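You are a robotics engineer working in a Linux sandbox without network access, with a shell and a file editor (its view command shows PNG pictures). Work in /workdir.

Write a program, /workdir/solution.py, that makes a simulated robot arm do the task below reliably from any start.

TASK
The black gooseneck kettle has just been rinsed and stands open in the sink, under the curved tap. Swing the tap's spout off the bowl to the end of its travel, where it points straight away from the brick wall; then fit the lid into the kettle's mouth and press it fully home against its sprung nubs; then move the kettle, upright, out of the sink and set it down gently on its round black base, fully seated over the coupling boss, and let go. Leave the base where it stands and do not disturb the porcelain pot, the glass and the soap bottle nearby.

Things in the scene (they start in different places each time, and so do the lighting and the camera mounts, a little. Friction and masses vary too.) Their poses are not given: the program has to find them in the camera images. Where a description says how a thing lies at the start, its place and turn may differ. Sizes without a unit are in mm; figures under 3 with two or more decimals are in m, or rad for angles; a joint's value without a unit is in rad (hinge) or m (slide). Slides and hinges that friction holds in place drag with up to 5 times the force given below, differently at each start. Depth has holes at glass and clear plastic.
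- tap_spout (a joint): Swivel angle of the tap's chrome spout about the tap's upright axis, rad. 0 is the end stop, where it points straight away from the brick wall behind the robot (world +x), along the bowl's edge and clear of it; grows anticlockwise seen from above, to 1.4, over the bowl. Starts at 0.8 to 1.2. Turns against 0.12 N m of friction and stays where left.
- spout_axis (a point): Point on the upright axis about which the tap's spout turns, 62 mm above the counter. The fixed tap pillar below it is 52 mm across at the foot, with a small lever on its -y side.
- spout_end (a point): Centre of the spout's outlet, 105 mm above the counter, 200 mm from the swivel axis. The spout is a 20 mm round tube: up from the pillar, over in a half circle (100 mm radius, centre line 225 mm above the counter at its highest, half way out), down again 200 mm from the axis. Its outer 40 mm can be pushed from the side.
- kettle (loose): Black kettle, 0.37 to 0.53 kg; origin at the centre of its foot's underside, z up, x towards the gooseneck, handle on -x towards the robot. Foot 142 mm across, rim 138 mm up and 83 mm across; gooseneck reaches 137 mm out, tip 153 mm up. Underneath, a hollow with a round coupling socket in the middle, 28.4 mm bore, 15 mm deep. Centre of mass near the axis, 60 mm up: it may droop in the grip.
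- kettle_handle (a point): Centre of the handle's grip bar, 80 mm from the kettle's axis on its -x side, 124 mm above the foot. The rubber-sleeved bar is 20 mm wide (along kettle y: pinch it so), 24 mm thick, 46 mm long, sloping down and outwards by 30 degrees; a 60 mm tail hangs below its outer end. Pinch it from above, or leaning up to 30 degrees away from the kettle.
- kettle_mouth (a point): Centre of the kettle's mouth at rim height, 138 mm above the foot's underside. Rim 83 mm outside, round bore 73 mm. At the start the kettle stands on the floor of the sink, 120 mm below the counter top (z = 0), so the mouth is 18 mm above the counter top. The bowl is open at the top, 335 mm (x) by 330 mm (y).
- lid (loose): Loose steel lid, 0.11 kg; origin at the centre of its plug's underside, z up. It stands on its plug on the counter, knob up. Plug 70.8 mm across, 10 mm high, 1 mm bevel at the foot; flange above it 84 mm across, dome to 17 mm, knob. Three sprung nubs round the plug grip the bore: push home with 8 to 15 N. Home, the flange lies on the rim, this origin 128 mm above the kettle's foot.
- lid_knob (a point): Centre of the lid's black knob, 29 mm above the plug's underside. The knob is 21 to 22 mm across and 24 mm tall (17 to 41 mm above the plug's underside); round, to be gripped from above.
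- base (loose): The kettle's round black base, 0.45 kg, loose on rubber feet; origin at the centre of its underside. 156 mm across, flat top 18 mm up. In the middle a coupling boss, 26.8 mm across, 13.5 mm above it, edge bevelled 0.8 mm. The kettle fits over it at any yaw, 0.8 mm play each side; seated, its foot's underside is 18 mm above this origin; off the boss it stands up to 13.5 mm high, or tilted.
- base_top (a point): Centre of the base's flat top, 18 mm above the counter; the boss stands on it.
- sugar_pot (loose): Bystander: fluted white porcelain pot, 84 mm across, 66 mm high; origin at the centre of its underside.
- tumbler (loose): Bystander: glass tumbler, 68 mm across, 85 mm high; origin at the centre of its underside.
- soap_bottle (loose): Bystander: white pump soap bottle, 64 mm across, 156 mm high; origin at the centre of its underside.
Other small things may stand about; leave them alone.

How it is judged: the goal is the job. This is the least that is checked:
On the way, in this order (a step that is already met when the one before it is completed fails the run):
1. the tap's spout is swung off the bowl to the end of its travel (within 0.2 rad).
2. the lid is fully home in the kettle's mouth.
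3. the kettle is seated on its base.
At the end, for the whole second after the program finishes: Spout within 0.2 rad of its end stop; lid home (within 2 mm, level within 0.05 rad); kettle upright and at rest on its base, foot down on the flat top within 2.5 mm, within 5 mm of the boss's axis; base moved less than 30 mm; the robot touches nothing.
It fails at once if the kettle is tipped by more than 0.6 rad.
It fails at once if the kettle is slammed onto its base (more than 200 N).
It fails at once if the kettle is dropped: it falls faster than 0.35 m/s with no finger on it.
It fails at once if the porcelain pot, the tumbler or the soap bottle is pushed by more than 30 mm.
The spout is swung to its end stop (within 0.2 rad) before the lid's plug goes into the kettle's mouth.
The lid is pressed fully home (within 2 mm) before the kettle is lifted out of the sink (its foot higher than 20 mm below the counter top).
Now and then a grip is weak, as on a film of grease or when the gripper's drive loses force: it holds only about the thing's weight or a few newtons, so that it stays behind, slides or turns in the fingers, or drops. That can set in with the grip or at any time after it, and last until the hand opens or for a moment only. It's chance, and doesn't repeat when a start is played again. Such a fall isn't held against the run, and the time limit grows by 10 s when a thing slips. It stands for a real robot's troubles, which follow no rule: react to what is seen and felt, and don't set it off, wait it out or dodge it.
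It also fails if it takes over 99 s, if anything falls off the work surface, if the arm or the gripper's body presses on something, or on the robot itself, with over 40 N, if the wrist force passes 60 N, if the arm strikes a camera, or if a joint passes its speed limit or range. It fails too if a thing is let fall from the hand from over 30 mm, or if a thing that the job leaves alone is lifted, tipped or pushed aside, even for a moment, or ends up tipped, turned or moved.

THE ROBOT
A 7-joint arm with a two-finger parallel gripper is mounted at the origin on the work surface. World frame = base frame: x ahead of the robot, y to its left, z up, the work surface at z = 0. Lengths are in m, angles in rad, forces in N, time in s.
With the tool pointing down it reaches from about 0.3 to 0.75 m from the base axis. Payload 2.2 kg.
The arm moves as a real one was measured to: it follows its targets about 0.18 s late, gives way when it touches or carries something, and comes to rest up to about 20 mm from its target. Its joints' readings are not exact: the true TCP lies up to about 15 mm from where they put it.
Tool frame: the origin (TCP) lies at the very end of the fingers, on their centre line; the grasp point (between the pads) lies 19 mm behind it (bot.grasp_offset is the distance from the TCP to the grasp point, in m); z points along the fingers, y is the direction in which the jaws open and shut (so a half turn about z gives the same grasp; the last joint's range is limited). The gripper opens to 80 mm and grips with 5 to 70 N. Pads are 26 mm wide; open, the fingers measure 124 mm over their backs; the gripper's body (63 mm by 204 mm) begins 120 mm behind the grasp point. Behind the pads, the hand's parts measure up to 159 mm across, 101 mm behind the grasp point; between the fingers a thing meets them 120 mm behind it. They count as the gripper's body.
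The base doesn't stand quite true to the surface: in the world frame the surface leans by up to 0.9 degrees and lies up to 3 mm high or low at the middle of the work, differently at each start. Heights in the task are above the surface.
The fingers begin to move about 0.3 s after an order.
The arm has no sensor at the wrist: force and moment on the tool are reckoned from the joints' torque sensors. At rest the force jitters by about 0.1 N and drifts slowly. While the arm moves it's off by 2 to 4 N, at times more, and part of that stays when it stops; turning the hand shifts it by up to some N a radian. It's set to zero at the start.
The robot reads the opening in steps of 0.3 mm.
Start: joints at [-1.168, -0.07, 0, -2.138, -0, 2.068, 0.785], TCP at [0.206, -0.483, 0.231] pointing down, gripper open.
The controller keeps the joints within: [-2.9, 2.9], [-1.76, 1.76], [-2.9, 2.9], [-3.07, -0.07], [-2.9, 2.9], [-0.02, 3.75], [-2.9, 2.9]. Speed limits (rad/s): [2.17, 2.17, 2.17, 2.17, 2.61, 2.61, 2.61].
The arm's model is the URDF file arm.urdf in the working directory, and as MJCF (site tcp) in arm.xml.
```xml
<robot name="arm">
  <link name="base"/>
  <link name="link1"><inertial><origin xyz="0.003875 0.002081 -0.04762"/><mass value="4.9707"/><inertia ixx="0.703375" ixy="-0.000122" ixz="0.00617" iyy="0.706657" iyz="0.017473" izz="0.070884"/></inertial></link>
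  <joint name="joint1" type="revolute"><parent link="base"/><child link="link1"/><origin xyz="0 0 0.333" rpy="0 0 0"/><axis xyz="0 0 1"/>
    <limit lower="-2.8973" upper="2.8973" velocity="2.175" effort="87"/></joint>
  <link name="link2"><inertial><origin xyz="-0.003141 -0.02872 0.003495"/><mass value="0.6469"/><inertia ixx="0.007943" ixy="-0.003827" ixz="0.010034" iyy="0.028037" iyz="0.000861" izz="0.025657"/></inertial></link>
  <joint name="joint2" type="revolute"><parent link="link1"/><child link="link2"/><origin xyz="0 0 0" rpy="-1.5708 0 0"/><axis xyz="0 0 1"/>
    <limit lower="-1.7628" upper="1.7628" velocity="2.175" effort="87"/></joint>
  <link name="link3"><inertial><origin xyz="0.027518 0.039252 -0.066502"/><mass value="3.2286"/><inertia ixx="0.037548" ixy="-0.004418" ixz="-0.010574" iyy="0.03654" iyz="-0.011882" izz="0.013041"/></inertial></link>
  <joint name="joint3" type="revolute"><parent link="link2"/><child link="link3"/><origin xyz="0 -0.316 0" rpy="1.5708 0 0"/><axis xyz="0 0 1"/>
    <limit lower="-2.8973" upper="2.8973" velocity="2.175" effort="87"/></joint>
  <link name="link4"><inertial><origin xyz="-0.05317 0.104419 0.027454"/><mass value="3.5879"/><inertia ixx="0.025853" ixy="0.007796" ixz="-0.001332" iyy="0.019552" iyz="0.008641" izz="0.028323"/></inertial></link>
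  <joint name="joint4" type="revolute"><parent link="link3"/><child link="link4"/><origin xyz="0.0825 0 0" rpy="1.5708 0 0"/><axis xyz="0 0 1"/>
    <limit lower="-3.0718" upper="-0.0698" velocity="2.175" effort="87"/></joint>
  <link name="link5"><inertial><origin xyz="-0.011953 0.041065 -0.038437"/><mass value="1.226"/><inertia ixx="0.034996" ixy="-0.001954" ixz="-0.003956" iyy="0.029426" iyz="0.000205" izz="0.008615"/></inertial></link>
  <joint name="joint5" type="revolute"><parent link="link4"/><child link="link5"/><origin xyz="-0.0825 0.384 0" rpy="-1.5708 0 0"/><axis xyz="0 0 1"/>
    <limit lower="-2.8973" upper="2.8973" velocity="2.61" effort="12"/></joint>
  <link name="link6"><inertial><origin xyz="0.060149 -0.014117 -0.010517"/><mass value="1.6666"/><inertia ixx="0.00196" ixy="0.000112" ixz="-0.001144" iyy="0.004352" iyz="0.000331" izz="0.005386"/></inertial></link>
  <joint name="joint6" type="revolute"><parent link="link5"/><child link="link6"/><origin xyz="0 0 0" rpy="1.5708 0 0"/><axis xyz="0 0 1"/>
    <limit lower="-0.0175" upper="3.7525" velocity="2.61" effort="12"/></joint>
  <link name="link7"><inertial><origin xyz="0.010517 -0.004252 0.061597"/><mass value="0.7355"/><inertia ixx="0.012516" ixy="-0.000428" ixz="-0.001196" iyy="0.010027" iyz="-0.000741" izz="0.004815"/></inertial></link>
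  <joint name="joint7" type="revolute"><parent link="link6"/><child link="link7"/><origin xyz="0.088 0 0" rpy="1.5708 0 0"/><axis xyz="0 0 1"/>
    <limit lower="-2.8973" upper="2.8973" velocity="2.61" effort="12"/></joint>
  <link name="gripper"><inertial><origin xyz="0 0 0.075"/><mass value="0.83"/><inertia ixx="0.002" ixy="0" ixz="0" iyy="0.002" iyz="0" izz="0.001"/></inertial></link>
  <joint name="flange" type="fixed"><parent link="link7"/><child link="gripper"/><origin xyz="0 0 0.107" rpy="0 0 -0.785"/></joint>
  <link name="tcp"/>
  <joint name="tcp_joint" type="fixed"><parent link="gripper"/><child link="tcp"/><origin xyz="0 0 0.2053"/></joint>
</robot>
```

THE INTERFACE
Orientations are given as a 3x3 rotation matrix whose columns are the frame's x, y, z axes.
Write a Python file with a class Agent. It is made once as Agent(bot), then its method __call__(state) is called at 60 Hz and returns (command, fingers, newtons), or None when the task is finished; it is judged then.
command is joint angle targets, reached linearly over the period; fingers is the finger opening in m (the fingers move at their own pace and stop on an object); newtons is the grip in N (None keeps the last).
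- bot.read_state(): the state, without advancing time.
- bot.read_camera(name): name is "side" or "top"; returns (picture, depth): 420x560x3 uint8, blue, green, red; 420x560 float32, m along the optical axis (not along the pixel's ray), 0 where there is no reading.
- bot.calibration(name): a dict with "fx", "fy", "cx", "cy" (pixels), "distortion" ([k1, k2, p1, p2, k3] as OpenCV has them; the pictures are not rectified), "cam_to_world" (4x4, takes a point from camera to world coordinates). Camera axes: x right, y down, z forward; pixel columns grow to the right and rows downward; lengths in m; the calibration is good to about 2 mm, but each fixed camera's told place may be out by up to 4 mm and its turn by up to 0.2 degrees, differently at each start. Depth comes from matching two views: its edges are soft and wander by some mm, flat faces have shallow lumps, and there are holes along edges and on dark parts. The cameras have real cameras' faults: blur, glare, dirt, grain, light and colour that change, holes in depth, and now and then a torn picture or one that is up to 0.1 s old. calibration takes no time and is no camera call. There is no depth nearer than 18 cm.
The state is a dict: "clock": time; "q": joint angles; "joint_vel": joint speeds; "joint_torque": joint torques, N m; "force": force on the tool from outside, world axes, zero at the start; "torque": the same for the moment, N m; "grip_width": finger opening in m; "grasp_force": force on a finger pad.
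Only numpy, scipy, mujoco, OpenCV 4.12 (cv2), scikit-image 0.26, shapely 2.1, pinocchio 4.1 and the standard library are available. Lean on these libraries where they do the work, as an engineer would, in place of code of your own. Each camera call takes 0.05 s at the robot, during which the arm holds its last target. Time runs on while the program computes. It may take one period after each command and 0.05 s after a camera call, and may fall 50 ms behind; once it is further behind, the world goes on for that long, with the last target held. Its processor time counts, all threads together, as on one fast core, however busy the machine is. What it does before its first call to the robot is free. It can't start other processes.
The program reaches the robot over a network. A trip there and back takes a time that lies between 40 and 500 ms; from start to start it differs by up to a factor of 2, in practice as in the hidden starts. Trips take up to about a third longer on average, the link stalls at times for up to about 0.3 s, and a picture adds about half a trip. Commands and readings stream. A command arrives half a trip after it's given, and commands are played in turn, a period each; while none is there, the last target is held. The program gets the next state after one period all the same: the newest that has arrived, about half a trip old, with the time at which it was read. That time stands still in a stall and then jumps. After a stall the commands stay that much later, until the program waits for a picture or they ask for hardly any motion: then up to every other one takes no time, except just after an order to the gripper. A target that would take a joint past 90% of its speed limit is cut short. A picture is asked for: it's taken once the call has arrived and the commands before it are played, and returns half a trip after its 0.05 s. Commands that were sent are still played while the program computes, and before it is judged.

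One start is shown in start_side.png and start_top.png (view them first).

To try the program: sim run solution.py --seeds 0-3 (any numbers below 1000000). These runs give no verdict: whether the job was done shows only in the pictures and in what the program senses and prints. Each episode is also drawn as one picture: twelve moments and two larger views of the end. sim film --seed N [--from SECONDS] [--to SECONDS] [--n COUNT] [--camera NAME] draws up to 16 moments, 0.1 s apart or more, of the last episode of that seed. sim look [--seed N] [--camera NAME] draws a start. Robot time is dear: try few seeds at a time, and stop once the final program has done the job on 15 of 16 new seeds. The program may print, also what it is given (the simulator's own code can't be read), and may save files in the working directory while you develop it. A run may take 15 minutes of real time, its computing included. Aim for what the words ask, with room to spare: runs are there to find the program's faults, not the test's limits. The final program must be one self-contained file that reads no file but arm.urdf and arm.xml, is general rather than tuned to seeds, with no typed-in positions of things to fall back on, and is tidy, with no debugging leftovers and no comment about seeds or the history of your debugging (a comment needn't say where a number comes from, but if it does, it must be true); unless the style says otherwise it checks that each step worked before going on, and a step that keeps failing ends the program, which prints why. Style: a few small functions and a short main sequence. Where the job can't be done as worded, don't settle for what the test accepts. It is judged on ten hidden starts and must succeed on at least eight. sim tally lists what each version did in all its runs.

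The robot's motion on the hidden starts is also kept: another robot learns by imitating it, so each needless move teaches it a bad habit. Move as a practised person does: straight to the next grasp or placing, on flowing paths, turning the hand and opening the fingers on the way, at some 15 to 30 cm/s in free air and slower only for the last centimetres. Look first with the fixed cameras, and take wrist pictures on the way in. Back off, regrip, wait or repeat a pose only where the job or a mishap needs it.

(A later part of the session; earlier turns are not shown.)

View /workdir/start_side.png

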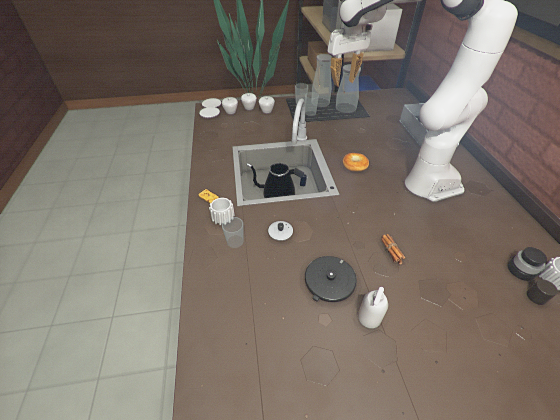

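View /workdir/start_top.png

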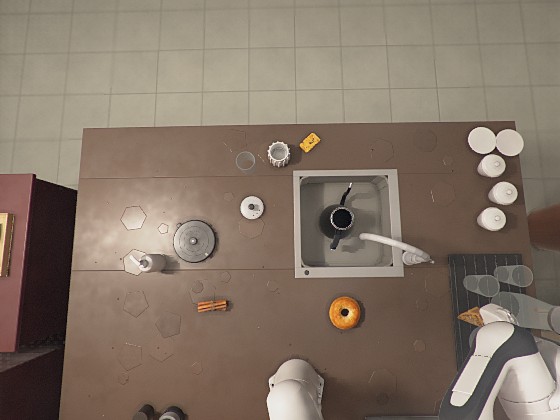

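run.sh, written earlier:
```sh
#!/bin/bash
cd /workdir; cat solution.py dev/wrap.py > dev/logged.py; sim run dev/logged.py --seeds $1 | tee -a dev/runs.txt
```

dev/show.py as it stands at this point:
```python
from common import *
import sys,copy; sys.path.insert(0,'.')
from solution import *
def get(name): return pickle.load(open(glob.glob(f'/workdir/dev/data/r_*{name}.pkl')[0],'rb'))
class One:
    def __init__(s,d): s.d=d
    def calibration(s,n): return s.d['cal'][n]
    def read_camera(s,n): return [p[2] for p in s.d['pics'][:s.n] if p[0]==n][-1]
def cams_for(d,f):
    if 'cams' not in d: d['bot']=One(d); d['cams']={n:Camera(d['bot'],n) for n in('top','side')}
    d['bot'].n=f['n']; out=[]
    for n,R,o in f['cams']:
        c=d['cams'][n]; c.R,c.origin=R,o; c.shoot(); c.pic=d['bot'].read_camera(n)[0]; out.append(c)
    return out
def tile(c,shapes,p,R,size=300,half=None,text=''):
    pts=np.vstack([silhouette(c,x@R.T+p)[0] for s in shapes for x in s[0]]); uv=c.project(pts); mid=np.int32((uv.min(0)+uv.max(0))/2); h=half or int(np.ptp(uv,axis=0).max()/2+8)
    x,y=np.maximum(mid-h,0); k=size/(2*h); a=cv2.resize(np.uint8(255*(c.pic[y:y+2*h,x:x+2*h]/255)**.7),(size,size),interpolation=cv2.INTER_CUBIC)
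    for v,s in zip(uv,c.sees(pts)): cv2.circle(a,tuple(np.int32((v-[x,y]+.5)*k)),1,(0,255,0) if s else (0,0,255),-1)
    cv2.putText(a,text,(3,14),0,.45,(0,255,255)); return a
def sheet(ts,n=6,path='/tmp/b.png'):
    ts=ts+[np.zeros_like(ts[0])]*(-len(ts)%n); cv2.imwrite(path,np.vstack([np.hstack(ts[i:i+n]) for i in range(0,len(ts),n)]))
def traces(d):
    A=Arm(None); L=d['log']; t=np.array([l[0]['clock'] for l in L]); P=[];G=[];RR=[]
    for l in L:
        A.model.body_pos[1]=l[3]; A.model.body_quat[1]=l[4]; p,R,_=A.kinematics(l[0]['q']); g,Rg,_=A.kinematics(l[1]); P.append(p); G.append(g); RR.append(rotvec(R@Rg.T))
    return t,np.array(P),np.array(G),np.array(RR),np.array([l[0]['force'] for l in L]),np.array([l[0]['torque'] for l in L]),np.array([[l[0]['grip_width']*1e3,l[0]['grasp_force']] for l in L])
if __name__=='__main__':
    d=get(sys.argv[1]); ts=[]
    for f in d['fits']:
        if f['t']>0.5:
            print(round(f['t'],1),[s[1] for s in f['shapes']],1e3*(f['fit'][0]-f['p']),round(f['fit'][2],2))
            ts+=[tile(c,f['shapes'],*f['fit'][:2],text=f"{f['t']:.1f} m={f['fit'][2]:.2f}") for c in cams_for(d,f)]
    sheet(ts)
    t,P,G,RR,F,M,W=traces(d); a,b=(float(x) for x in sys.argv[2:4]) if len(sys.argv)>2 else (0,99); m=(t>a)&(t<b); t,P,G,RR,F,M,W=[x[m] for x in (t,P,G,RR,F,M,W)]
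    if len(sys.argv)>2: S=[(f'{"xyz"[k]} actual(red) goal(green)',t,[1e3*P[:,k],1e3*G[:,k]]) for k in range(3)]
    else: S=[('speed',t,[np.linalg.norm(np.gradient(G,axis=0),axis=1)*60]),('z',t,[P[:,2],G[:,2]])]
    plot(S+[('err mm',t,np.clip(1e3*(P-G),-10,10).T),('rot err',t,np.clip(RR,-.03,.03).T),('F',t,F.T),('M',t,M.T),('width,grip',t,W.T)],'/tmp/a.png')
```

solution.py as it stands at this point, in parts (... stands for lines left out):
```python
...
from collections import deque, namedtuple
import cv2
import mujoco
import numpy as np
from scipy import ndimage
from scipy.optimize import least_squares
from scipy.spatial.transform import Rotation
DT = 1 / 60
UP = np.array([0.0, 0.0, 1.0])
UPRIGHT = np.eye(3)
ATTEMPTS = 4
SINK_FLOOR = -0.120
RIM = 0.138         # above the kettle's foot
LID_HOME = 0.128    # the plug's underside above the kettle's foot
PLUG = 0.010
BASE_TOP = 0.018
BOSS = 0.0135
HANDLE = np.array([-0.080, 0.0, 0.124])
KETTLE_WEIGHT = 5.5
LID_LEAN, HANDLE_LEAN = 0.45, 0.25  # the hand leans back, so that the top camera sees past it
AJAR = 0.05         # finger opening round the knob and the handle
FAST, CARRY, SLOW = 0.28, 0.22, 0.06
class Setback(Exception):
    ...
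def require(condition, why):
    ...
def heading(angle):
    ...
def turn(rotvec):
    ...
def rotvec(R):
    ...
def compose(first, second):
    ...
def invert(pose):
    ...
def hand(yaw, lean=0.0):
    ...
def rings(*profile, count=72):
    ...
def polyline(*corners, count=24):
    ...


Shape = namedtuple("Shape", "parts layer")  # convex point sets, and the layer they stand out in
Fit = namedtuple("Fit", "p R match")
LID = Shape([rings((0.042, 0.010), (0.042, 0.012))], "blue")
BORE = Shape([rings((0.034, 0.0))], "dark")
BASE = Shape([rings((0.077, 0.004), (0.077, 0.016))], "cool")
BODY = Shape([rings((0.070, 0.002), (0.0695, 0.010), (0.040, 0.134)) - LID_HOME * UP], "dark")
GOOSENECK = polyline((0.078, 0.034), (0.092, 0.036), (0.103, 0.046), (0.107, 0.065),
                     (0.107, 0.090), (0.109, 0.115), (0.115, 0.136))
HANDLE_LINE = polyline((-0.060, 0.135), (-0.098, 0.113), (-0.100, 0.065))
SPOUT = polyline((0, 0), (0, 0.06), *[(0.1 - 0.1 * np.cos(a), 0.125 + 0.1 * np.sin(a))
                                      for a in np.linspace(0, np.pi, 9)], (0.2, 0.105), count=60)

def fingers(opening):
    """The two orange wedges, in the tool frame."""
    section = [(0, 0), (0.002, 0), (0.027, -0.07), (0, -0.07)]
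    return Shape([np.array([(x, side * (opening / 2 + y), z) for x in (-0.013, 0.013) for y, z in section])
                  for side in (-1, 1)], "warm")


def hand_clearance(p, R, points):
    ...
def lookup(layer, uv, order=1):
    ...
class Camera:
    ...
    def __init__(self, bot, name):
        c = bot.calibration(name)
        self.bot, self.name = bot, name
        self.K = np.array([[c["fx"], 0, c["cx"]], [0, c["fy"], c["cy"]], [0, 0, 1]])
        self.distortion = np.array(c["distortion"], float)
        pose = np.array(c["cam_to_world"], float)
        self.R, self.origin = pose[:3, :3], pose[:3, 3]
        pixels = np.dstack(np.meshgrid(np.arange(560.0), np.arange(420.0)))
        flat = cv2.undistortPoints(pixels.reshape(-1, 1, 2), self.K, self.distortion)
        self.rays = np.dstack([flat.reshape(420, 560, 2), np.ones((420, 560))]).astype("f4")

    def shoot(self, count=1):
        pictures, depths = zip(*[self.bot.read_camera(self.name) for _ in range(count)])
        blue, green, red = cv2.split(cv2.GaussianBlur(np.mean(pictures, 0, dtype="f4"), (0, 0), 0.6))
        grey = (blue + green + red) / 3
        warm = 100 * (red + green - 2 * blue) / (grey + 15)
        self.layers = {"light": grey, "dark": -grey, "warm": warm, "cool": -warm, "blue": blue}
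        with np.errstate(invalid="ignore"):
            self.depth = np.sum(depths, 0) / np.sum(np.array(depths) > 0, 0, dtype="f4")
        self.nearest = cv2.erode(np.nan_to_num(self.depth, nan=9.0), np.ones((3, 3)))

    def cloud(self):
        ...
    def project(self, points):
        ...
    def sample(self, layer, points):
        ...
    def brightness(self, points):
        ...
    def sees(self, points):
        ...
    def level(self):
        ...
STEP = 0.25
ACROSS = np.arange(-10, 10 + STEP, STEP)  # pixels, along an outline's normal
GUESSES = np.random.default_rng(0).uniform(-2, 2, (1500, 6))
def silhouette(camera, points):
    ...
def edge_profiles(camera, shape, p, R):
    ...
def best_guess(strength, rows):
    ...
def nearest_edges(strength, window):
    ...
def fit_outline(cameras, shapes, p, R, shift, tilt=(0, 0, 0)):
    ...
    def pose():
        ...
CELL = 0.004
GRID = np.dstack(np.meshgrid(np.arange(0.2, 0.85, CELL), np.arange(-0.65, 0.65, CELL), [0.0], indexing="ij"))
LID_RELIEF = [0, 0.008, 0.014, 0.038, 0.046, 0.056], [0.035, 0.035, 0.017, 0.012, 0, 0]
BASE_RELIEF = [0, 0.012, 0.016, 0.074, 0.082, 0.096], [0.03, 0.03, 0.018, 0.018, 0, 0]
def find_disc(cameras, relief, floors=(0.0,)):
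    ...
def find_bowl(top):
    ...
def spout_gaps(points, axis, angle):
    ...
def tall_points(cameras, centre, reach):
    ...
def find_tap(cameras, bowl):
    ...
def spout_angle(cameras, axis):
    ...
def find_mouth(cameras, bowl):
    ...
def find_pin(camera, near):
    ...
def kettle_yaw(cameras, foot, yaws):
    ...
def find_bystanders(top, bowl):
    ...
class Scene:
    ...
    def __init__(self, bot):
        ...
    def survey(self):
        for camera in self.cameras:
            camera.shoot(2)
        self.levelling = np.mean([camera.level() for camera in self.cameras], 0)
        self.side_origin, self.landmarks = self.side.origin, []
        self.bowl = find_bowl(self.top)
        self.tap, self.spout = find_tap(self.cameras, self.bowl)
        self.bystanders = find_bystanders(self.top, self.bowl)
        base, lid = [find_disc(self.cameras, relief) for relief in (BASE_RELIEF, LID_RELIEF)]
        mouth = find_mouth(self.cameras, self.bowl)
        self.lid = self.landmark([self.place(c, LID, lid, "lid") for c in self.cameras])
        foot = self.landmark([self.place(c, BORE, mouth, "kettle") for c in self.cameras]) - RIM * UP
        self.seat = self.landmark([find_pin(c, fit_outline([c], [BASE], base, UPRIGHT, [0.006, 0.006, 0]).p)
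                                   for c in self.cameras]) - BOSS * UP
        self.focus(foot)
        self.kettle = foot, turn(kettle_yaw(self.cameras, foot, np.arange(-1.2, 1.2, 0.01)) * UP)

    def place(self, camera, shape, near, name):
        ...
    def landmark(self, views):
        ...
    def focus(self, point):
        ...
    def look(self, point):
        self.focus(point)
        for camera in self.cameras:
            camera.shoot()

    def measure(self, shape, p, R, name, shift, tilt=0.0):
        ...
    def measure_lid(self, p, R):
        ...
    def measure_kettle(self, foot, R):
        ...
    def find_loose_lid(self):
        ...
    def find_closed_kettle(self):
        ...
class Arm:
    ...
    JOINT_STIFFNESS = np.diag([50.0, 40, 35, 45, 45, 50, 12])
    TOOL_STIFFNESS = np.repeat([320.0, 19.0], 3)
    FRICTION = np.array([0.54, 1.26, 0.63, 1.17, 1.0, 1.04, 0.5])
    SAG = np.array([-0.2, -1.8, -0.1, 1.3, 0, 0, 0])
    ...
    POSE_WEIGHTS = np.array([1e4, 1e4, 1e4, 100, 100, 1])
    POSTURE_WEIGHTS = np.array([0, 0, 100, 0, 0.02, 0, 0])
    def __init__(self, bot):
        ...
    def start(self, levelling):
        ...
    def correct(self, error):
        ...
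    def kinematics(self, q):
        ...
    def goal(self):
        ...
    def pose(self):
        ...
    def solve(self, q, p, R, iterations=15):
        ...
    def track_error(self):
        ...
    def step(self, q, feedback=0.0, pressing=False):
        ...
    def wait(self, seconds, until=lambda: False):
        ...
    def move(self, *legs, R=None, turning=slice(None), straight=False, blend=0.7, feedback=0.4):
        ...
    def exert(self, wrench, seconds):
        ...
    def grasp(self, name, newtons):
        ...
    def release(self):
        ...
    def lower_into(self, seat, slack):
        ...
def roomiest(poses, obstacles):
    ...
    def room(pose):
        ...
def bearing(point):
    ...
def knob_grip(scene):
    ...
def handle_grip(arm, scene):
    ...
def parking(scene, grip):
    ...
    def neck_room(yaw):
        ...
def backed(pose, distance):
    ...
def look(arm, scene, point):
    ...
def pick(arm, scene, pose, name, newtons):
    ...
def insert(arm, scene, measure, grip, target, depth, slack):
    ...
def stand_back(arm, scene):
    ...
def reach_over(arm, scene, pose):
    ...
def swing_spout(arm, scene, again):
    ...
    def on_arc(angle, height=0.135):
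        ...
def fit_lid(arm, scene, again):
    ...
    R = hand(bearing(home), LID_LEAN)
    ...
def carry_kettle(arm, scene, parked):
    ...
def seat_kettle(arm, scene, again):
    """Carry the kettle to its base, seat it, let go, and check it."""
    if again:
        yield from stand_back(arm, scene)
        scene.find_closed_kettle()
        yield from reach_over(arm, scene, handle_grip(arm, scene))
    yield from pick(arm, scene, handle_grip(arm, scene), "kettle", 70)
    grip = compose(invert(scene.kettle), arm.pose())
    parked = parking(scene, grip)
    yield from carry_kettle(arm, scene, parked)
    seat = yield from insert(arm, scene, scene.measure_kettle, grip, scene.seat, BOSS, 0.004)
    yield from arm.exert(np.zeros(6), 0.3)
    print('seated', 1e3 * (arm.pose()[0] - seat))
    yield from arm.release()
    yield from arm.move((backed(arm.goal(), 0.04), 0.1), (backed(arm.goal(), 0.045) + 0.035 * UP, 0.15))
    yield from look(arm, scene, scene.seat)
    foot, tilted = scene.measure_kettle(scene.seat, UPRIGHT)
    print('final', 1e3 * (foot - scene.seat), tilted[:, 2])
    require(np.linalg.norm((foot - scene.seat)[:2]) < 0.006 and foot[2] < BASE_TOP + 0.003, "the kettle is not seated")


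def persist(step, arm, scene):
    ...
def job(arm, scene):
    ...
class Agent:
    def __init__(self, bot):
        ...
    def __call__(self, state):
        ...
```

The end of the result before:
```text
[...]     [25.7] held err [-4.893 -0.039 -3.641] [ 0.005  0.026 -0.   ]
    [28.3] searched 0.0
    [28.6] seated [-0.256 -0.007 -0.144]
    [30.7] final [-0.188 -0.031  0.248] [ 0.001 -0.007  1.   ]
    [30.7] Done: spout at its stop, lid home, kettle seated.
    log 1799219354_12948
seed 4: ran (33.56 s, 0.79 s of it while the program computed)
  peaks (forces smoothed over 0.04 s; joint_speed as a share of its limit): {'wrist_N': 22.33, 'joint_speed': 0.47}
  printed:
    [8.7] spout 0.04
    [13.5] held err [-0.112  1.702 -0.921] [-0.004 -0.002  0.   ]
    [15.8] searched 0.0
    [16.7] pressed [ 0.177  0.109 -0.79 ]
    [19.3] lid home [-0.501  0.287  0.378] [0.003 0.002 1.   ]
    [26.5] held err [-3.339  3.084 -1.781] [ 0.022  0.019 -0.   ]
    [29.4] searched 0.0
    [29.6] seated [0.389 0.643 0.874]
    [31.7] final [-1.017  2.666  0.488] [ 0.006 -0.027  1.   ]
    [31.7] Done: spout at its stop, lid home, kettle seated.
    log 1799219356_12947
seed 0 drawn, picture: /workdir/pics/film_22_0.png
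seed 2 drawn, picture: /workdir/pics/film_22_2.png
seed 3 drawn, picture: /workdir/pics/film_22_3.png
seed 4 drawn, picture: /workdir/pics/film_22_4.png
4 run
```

```bash
cd /workdir; python dev/show.py 12947; wc -l solution.py
```

View /tmp/b.png

View /tmp/a.png

View /workdir/pics/film_22_4.png

```text
8.7 ['warm'] [-4.0812 -0.1465 -8.6348] 0.28
13.5 ['blue'] [-0.1115  1.7023 -0.9207] 0.64
19.3 ['blue'] [-0.5014  0.2871  0.3781] 0.66
19.3 ['warm'] [ 1.5624  4.3669 -3.7251] 0.38
26.5 ['blue'] [-0.7982  0.0039 -1.924 ] 0.76
26.5 ['blue', 'dark'] [-0.164   0.3161  0.083 ] 0.5
31.7 ['blue'] [-0.226  -1.2729  0.5236] 0.76
31.7 ['blue', 'dark'] [ 0.0212  0.4204 -0.0867] 0.44
778 solution.py
```

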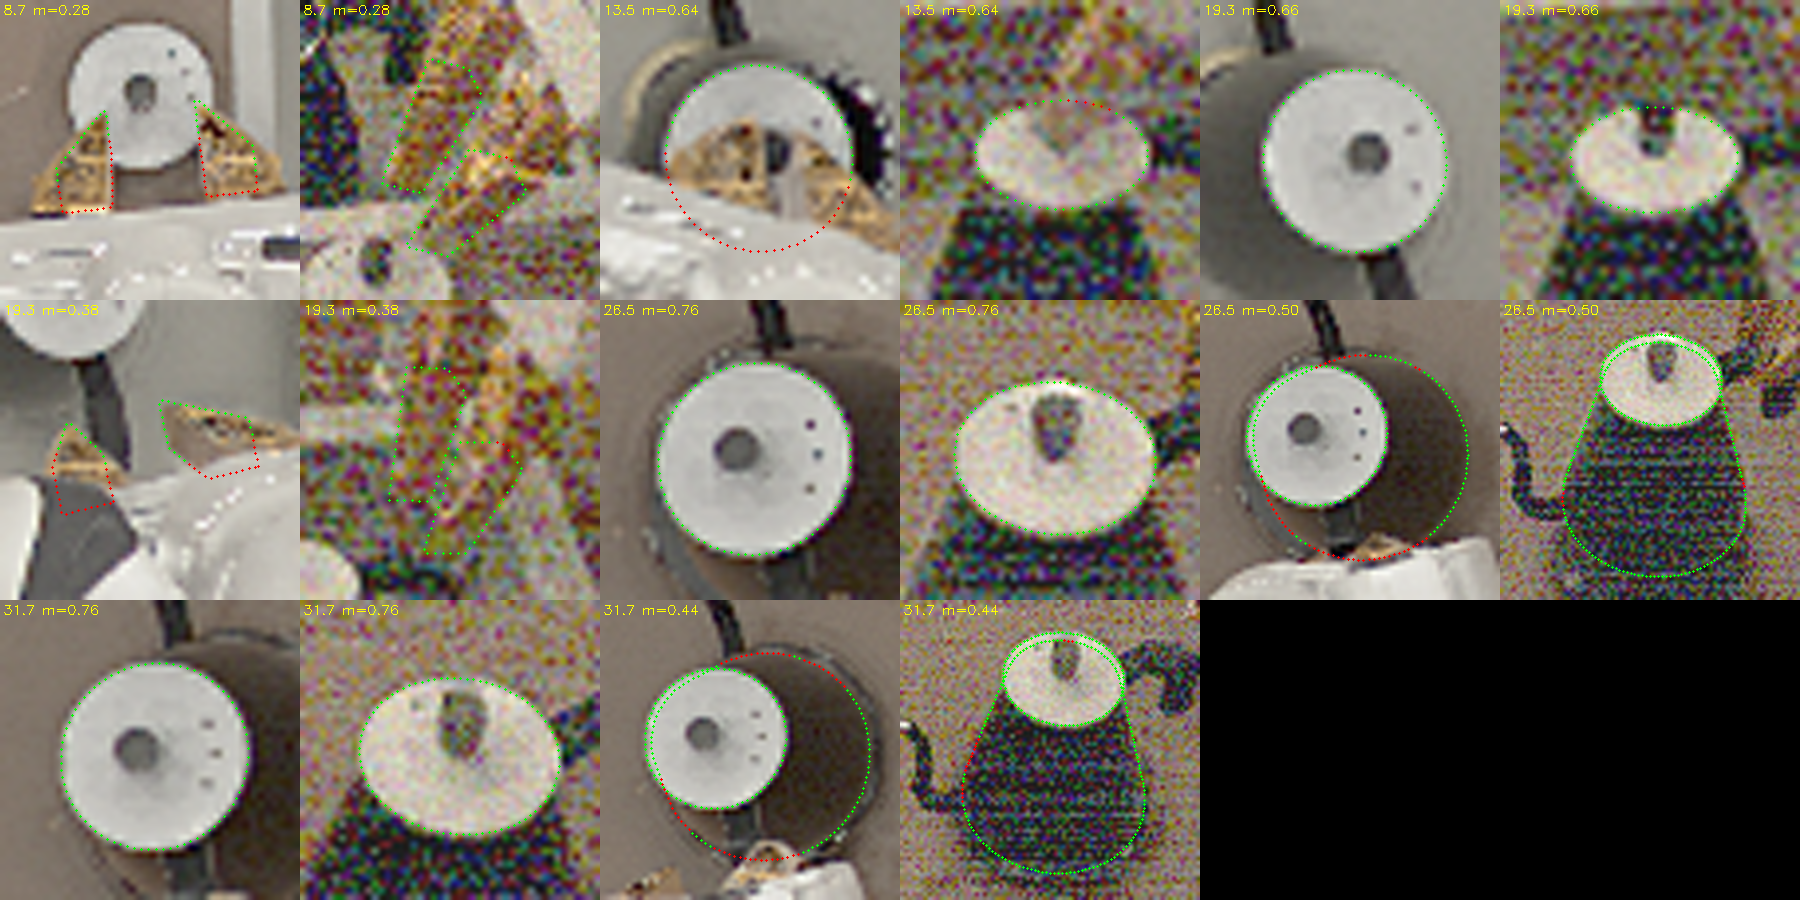

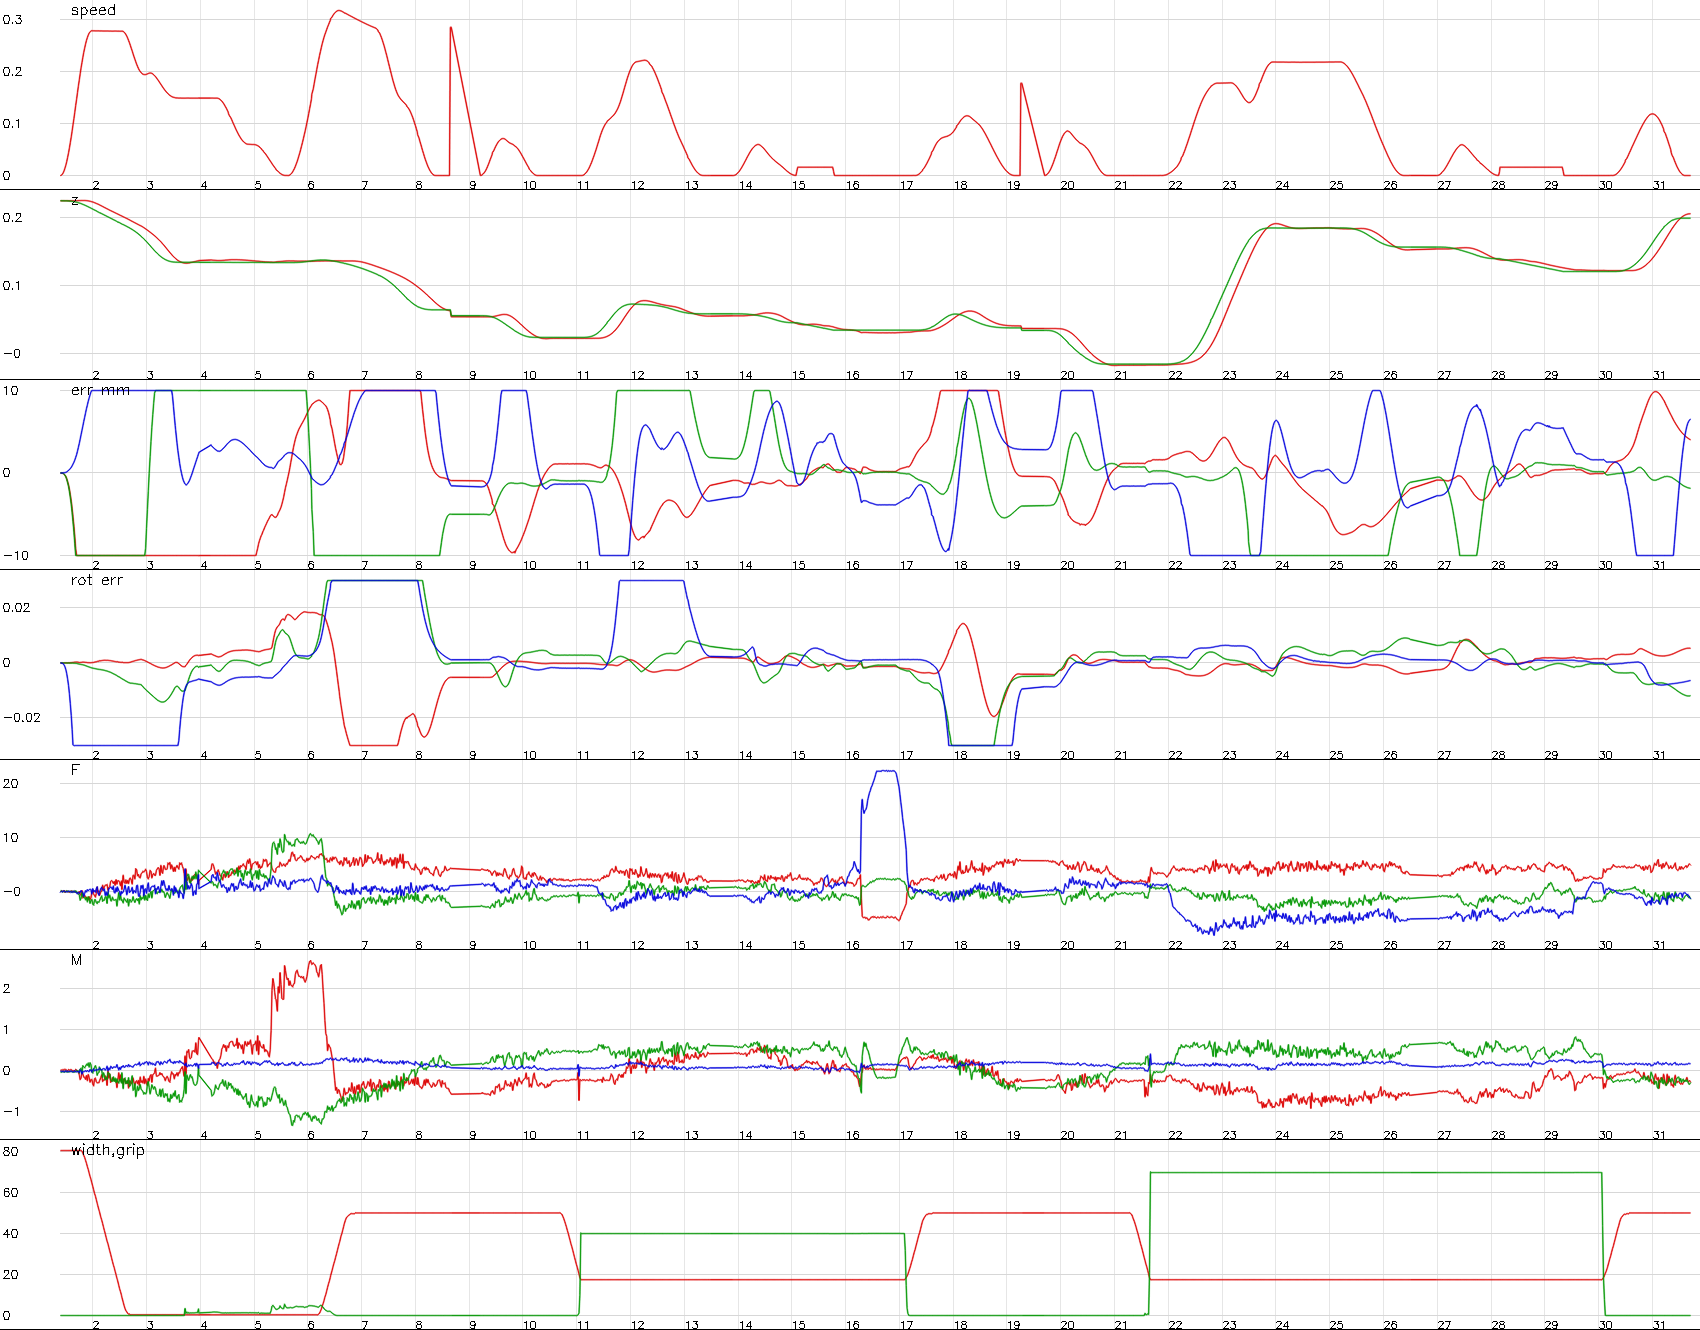

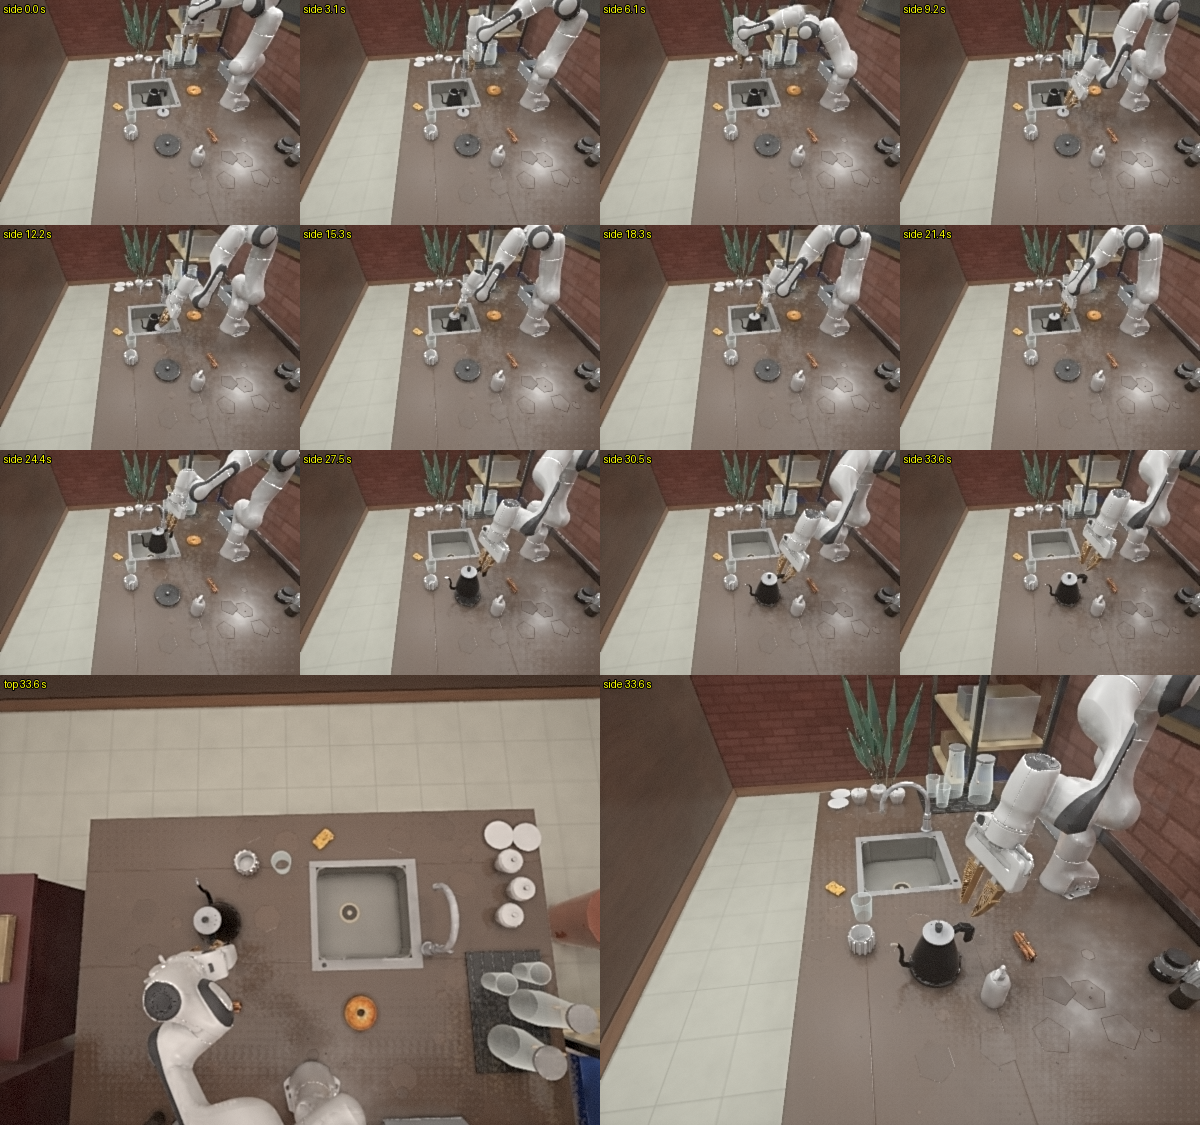

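```bash
cd /workdir; cat > dev/v14.py <<'E'
from show import *
import solution as S
print([[round(float(cv2.absdiff(d[n][0][0],d[n][1][0])[100:350,100:450].mean()),1) for n in('top','side')] for d in map(load,range(len(fs)))])
import copy
runs=[pickle.load(open(f,'rb')) for f in sorted(glob.glob('dev/data/r_*'))]
FI=[];KE=[]
for d in runs:
    for f in d['fits']:
        if f['t']<.5: continue
        lay=[s[1] for s in f['shapes']]
        if lay==['warm']: FI.append(([copy.copy(c) for c in cams_for(d,f)],f,2*abs(f['shapes'][0][0][0][0,1])))
        if lay==['blue','dark']: KE.append(([copy.copy(c) for c in cams_for(d,f)],f))
def fing(o,w,t0,t1,L,gap):
    return Shape([np.array([(x,sd*(o/2+gap+y),z) for x in(-w,w) for y,z in[(0,0),(t0,0),(t1*L/.07,-L),(0,-L)]]) for sd in(-1,1)],'warm')
b=dict(w=.013,t0=.002,t1=.027,L=.07,gap=0)
for o in [{},dict(w=.012),dict(w=.014),dict(t0=.004),dict(t1=.024),dict(t1=.030),dict(t1=.033),dict(gap=.001),dict(gap=-.001),dict(gap=.002)]:
    r=[fit_outline(c,[fing(op,**{**b,**o})],f['p'],f['R'],[.008]*3) for c,f,op in FI]
    print(o,np.mean([x.match for x in r]).round(3),np.min([x.match for x in r]).round(3),1e3*np.mean([x.p-f['fit'][0] for x,(c,f,op) in zip(r,FI)],0))
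for prof in [((.070,.002),(.0695,.01),(.040,.134)),((.069,.002),(.0685,.01),(.040,.134)),((.071,.002),(.0705,.01),(.040,.134)),((.070,.001),(.070,.005),(.040,.134)),((.070,.002),(.0695,.01),(.038,.134)),((.070,.002),(.0695,.01),(.042,.134)),((.068,.0),(.0705,.005),(.040,.134)),((.070,.002),(.0695,.015),(.040,.134))]:
    B=Shape([rings(*prof)-LID_HOME*UP],'dark')
    r=[fit_outline(c,[LID,B],f['p'],f['R'],[.001]*3,[.06,.06,0]) for c,f in KE]
    print(prof,np.mean([x.match for x in r]).round(3),1e3*np.mean([x.R[:2,2] for x in r],0),1e3*np.std([x.R[:2,2] for x in r],0))
E
python dev/v14.py
```

```text
[[2.3, 1.3], [1.7, 3.7], [2.4, 4.4], [3.1, 2.8], [6.3, 20.6], [9.6, 1.3], [25.5, 8.1], [1.9, 3.7], [7.0, 2.0], [16.2, 1.3], [3.6, 10.6], [3.6, 14.2], [25.2, 24.8], [10.3, 1.3]]
{} 0.381 0.267 [0.004  0.0194 0.022 ]
{'w': 0.012} 0.368 0.263 [ 0.346   0.17   -0.1037]
{'w': 0.014} 0.37 0.281 [-0.4266  0.0088  0.3786]
{'t0': 0.004} 0.379 0.258 [-0.5167 -0.1275  0.6525]
{'t1': 0.024} 0.357 0.246 [ 0.023  -0.2196  0.1798]
{'t1': 0.03} 0.406 0.301 [-0.2235  0.206   0.3715]
{'t1': 0.033} 0.416 0.32 [-0.7752  0.2701  1.3101]
{'gap': 0.001} 0.398 0.286 [-0.0115  0.3847  0.2028]
{'gap': -0.001} 0.355 0.25 [ 0.265  -0.0357  0.1642]
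{'gap': 0.002} 0.397 0.282 [-0.0509  0.7298  0.5128]
((0.07, 0.002), (0.0695, 0.01), (0.04, 0.134)) 0.483 [11.2808 -7.7217] [12.5783  8.8175]
((0.069, 0.002), (0.0685, 0.01), (0.04, 0.134)) 0.488 [ 8.7726 -9.8593] [13.5353  6.1319]
((0.071, 0.002), (0.0705, 0.01), (0.04, 0.134)) 0.454 [14.4733 -1.4337] [18.756  12.6544]
((0.07, 0.001), (0.07, 0.005), (0.04, 0.134)) 0.479 [14.4601 -4.932 ] [11.9718  9.9056]
((0.07, 0.002), (0.0695, 0.01), (0.038, 0.134)) 0.495 [16.6595 -2.7857] [17.7446  9.1218]
((0.07, 0.002), (0.0695, 0.01), (0.042, 0.134)) 0.463 [12.2376 -8.7082] [13.1084  9.8275]
((0.068, 0.0), (0.0705, 0.005), (0.04, 0.134)) 0.474 [ 11.0131 -12.5681] [12.7053  7.5755]
((0.07, 0.002), (0.0695, 0.015), (0.04, 0.134)) 0.473 [11.0621 -8.409 ] [14.4199  9.1771]
```

```bash
cd /workdir; cat > dev/v15.py <<'E'
from show import *
class Bot:
    def __init__(s,d): s.d=d; s.k={'top':0,'side':0}
    def calibration(s,n): return s.d['cal'][n]
    def read_camera(s,n): s.k[n]+=1; return s.d[n][(s.k[n]-1)%len(s.d[n])]
SC=[]
for i in range(len(fs)):
    s=Scene(Bot(load(i))); s.survey(); SC.append(s)
for r0,z0,r1,z1,r2 in [(.070,.002,.0695,.01,.040),(.069,.002,.0685,.01,.040),(.069,.002,.0685,.01,.038),(.070,.002,.0695,.01,.038),(.070,.001,.070,.005,.038),(.069,.001,.0695,.005,.038),(.068,.0,.070,.004,.039),(.069,.002,.069,.005,.038),(.068,.002,.068,.01,.039),(.070,.003,.069,.01,.037),(.069,.001,.069,.005,.039)]:
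    B=Shape([rings((r0,z0),(r1,z1),(r2,.134))-LID_HOME*UP],'dark'); o=[]
    for k in(0,1):
        r=[fit_outline(s.cameras[k:k+1],[B],s.kettle[0]+LID_HOME*UP,UPRIGHT,[.0001]*3,[.02,.02,0]) for s in SC]
        o+=[np.mean([x.match for x in r]).round(3),np.round(-128*np.mean([x.R[:2,2] for x in r],0),1),np.round(128*np.std([x.R[:2,2] for x in r],0),1)]
    print((r0,z0,r1,z1,r2),*o)
E
python dev/v15.py
```

```text
(0.07, 0.002, 0.0695, 0.01, 0.04) 0.415 [-0.1  0.1] [0.6 0.4] 0.514 [0.3 0.9] [0.6 0.5]
(0.069, 0.002, 0.0685, 0.01, 0.04) 0.382 [-0.5  1.1] [0.4 0.4] 0.496 [0.2 1.3] [0.7 1. ]
(0.069, 0.002, 0.0685, 0.01, 0.038) 0.457 [-0.5  1.2] [0.4 0.4] 0.525 [-0.1  0.2] [0.7 1.3]
(0.07, 0.002, 0.0695, 0.01, 0.038) 0.48 [-0.2  0.2] [0.6 0.4] 0.561 [ 0.1 -0.2] [0.6 0.8]
(0.07, 0.001, 0.07, 0.005, 0.038) 0.481 [-0.1  0. ] [0.5 0.4] 0.551 [-0.1 -0.6] [0.6 0.7]
(0.069, 0.001, 0.0695, 0.005, 0.038) 0.452 [-0.5  1. ] [0.6 0.4] 0.529 [-0.2 -0.1] [0.6 1.1]
(0.068, 0.0, 0.07, 0.004, 0.039) 0.432 [-0.3  0.4] [0.6 0.4] 0.524 [0.1 0.5] [0.6 1. ]
(0.069, 0.002, 0.069, 0.005, 0.038) 0.444 [-0.5  1.2] [0.4 0.4] 0.503 [-0.3  0.2] [0.7 1.4]
(0.068, 0.002, 0.068, 0.01, 0.039) 0.389 [-0.9  2.2] [0.6 0.4] 0.483 [-0.1  1.2] [0.8 1.6]
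(0.07, 0.003, 0.069, 0.01, 0.037) 0.515 [-0.2  0.3] [0.6 0.5] 0.53 [-0.1 -0.5] [0.7 1.3]
(0.069, 0.001, 0.069, 0.005, 0.039) 0.408 [-0.5  1. ] [0.4 0.4] 0.508 [-0.2  0.4] [0.7 0.9]
```

```bash
cd /workdir; python - <<'E'
s=open('solution.py').read()
s=s.replace("(0.040, 0.134)","(0.038, 0.134)").replace("(0.027, -0.07)","(0.031, -0.07)")
s=s.replace("""    def shoot(self, count=1):
        pictures, depths = zip(*[self.bot.read_camera(self.name) for _ in range(count)])
""","""    def shoot(self):
        pictures, depths = zip(*[self.bot.read_camera(self.name) for _ in range(self.frames)])
        if len(pictures) > 1:  # the grainier the camera, the more frames are averaged
            self.frames = min(1 + int(cv2.absdiff(*pictures[:2]).mean() / 9), 3)
""").replace("        self.bot, self.name = bot, name\n","        self.bot, self.name, self.frames = bot, name, 2\n").replace("camera.shoot(2)","camera.shoot()")
s=s.replace("""    foot, tilted = scene.measure_kettle(scene.seat, UPRIGHT)
    print('final', 1e3 * (foot - scene.seat), tilted[:, 2])
    require(np.linalg.norm((foot - scene.seat)[:2]) < 0.006 and foot[2] < BASE_TOP + 0.003, "the kettle is not seated")
""","""    home = scene.seat + LID_HOME * UP
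    off = scene.measure(LID, home, UPRIGHT, "kettle", 0.009).p - home
    print('final', 1e3 * off)
    require(np.linalg.norm(off[:2]) < 0.005 and off[2] < 0.003, "the kettle is not seated")
""")
open('solution.py','w').write(s)
t=open('dev/show.py').read()
t=t.replace("c.R,c.origin=R,o; c.shoot()","c.R,c.origin=R,o; c.frames=1; c.shoot()")
open('dev/show.py','w').write(t)
E
dev/run.sh 5-16 | grep -v -e drawn -e Done
```

```text
seed 5: ran (42.33 s, 0.97 s of it while the program computed)
  peaks (forces smoothed over 0.04 s; joint_speed as a share of its limit): {'wrist_N': 23.47, 'joint_speed': 0.47}
  printed:
    [8.6] spout 0.0
    [11.4] fit_lid: the lid slipped out of the fingers
    [22.6] held err [-0.465  3.424 -5.012] [-0.014  0.001  0.   ]
    [24.6] searched 0.0
    [25.5] pressed [ 1.296  0.142 -3.665]
    [28.0] lid home [ 0.094  0.061 -1.964] [0.002 0.014 1.   ]
    [35.4] held err [-6.043 -1.994 -3.661] [-0.004  0.047  0.   ]
    [38.1] searched 0.05
    [38.5] seated [0.226 0.581 0.187]
    [40.5] final [ 0.465 -0.432  0.238]
    log 1799219708_18920
seed 6: ran (35.35 s, 0.66 s of it while the program computed)
  peaks (forces smoothed over 0.04 s; joint_speed as a share of its limit): {'wrist_N': 20.93, 'joint_speed': 0.43}
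  printed:
    [8.3] spout 0.0
    [13.9] held err [ 0.999  1.493 -3.107] [-0.004 -0.002 -0.   ]
    [16.5] searched 0.0
    [17.4] pressed [-0.144  0.338 -1.399]
    [19.9] lid home [-0.445 -0.205 -1.483] [0.004 0.011 1.   ]
    [27.5] held err [-9.09   2.146 -5.773] [-0.003  0.05  -0.   ]
    [30.6] searched 0.0
    [30.8] seated [-0.085  0.429  0.136]
    [33.1] final [-0.037 -1.098 -0.205]
    log 1799219682_18921
seed 7: ran (36.97 s, 0.62 s of it while the program computed)
  peaks (forces smoothed over 0.04 s; joint_speed as a share of its limit): {'wrist_N': 27.39, 'joint_speed': 0.34}
  printed:
    [8.9] spout 0.0
    [14.7] held err [ 0.326  2.798 -1.103] [-0.008 -0.     0.   ]
    [19.0] searched 1.767
    [19.9] pressed [-0.989 -1.466 -1.687]
    [22.4] lid home [-0.635 -0.827 -0.204] [0.003 0.009 1.   ]
    [29.8] held err [-6.352  2.092 -4.589] [ 0.013  0.028 -0.   ]
    [32.6] searched 0.0
    [32.9] seated [-0.06   0.165 -0.541]
    [35.0] final [ 0.555 -1.466 -0.613]
    log 1799219677_18919
seed 8: ran (32.92 s, 0.67 s of it while the program computed)
  peaks (forces smoothed over 0.04 s; joint_speed as a share of its limit): {'wrist_N': 22.58, 'joint_speed': 0.36}
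  printed:
    [8.6] spout 0.0
    [13.6] held err [ 1.124  0.028 -0.191] [ 0.003 -0.001  0.   ]
    [15.7] searched 0.0
    [16.6] pressed [ 0.273  0.195 -0.634]
    [19.1] lid home [-0.386 -0.076 -0.316] [0.002 0.006 1.   ]
    [26.3] held err [-4.815  1.315 -3.255] [ 0.008  0.026 -0.   ]
    [28.8] searched 0.0
    [29.1] seated [-0.309 -0.022  0.075]
    [31.2] final [-0.307 -1.431  0.409]
    log 1799219677_18922
seed 9: ran (34.62 s, 0.83 s of it while the program computed)
  peaks (forces smoothed over 0.04 s; joint_speed as a share of its limit): {'wrist_N': 24.6, 'joint_speed': 0.47}
  printed:
    [8.7] spout 0.02
    [14.1] held err [ 1.003  0.835 -1.081] [-0.009 -0.004  0.   ]
    [16.4] searched 0.0
    [17.3] pressed [ 1.133  1.264 -0.849]
    [19.9] lid home [ 0.383  0.152 -0.448] [-0.001  0.01   1.   ]
    [27.3] held err [-5.977  2.05  -0.528] [0.007 0.029 0.   ]
    [30.3] searched 0.0
    [30.6] seated [0.001 0.094 1.031]
    [32.6] final [ 0.26  -1.408  1.095]
    log 1799219787_22961
seed 10: ran (33.29 s, 0.44 s of it while the program computed)
  peaks (forces smoothed over 0.04 s; joint_speed as a share of its limit): {'wrist_N': 22.04, 'joint_speed': 0.48}
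  printed:
    [8.2] spout 0.0
    [13.0] held err [ 0.936  1.714 -1.509] [-0.003 -0.003 -0.   ]
    [15.3] searched 0.0
    [16.2] pressed [ 0.384 -0.039 -1.063]
    [18.8] lid home [-0.15  -0.031 -0.157] [-0.003  0.001  1.   ]
    [26.2] held err [-3.993  3.972 -2.814] [0.022 0.016 0.   ]
    [29.0] searched 0.0
    [29.3] seated [0.175 0.581 0.35 ]
    [31.4] final [-1.03 -1.32  0.22]
    log 1799219776_22964
seed 11: ran (35.48 s, 0.84 s of it while the program computed)
  peaks (forces smoothed over 0.04 s; joint_speed as a share of its limit): {'wrist_N': 21.52, 'joint_speed': 0.35}
  printed:
    [8.3] spout -0.02
    [14.1] held err [0.798 0.265 0.437] [-0.005 -0.     0.   ]
    [16.9] searched 0.0
    [17.8] pressed [-0.599 -0.124 -0.363]
    [20.2] lid home [-0.049 -0.179  0.239] [0.003 0.01  1.   ]
    [27.9] held err [-11.597   0.326  -8.64 ] [ 0.01   0.084 -0.   ]
    [31.0] searched 0.067
    [31.3] seated [ 0.233  0.392 -0.518]
    [33.3] final [-0.091 -1.286  0.012]
    log 1799219831_22969
seed 12: ran (77.41 s, 1.81 s of it while the program computed)
  peaks (forces smoothed over 0.04 s; joint_speed as a share of its limit): {'wrist_N': 24.34, 'joint_speed': 0.48}
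  printed:
    [9.1] spout 0.02
    [12.3] fit_lid: the lid slipped out of the fingers
    [24.3] held err [-0.876  3.193  0.82 ] [-0.002 -0.003 -0.   ]
    [26.8] searched 0.167
    [27.7] pressed [ 0.148 -0.748  1.025]
    [30.3] lid home [0.146 0.768 1.797] [-0.002  0.004  1.   ]
    [37.3] held err [-7.08   1.688 -3.641] [0.012 0.049 0.   ]
    [44.2] searched 4.517
    [45.1] held err [-0.168 -0.042 -0.565] [0.004 0.003 0.   ]
    [51.7] searched 4.517
    [52.8] held err [-0.122  0.29   0.189] [-0. -0.  0.]
    [59.3] searched 4.517
    [59.3] seat_kettle: the kettle would not go in
    [67.3] held err [-4.739  8.596 -5.976] [ 0.056  0.033 -0.   ]
    [73.0] searched 3.367
    [73.3] seated [0.908 0.699 1.134]
    [75.6] final [-0.085 -0.223  0.609]
    log 1799220051_24312
seed 13: ran (34.16 s, 0.9 s of it while the program computed)
  peaks (forces smoothed over 0.04 s; joint_speed as a share of its limit): {'wrist_N': 22.45, 'joint_speed': 0.39}
  printed:
    [8.9] spout 0.0
    [14.4] held err [ 0.075  0.751 -1.513] [-0.004 -0.003  0.   ]
    [16.6] searched 0.0
    [17.5] pressed [ 0.313  0.504 -0.97 ]
    [19.9] lid home [-0.227 -0.061 -1.176] [0.002 0.006 1.   ]
    [27.1] held err [-5.077  3.788 -2.96 ] [0.009 0.015 0.   ]
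    [29.9] searched 0.0
    [30.2] seated [-0.706  0.502 -0.315]
    [32.3] final [-1.461  0.575  0.769]
    log 1799219911_26493
seed 14: ran (34.18 s, 1.26 s of it while the program computed)
  peaks (forces smoothed over 0.04 s; joint_speed as a share of its limit): {'wrist_N': 24.86, 'joint_speed': 0.47}
  printed:
    [9.0] spout 0.02
    [14.3] held err [2.589 2.369 0.861] [-0.008  0.003 -0.   ]
    [16.8] searched 0.167
    [17.6] pressed [ 0.263  0.271 -0.559]
    [20.1] lid home [-0.384 -0.117  1.14 ] [0.005 0.014 1.   ]
    [27.5] held err [-6.487 -4.458 -1.726] [ 0.01  0.03 -0.  ]
    [30.1] searched 0.0
    [30.4] seated [-0.267  0.006  1.068]
    [32.4] final [-0.409 -1.615  0.816]
    log 1799219940_26733
seed 15: ran (47.15 s, 0.86 s of it while the program computed)
  peaks (forces smoothed over 0.04 s; joint_speed as a share of its limit): {'wrist_N': 23.29, 'joint_speed': 0.47}
  printed:
    [8.6] spout 0.0
    [13.4] held err [-0.415  1.357  0.191] [ 0.003 -0.001 -0.   ]
    [15.6] searched 0.0
    [16.4] pressed [ 0.25   0.222 -1.137]
    [19.0] lid home [0.38  0.906 1.221] [-0.002 -0.004  1.   ]
    [25.8] held err [-7.847  0.12  -5.198] [ 0.003  0.059 -0.   ]
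    [32.1] searched 4.517
    [32.9] held err [-15.336  -4.512 -10.036] [-0.021  0.123 -0.   ]
    [39.6] searched 4.517
    [40.7] held err [-1.105 -1.52   0.68 ] [-0.003  0.01  -0.   ]
    [42.9] searched 0.0
    [43.2] seated [ 0.381 -0.818  0.012]
    [45.3] final [ 0.867 -0.769 -0.404]
    log 1799220095_28420
seed 16: ran (35.73 s, 0.85 s of it while the program computed)
  peaks (forces smoothed over 0.04 s; joint_speed as a share of its limit): {'wrist_N': 23.62, 'joint_speed': 0.47}
  printed:
    [8.9] spout 0.0
    [14.6] held err [ 2.483 -1.092  3.192] [-0.005 -0.001  0.   ]
    [17.1] searched 0.0
    [18.0] pressed [0.398 1.157 0.908]
    [20.7] lid home [-0.125  0.417  2.248] [0.001 0.01  1.   ]
    [28.4] held err [-6.01   2.931 -3.054] [ 0.001  0.024 -0.   ]
    [31.3] searched 0.0
    [31.6] seated [0.053 0.024 0.198]
    [33.7] final [ 0.239 -0.988  0.586]
    log 1799220086_30149
12 run
```

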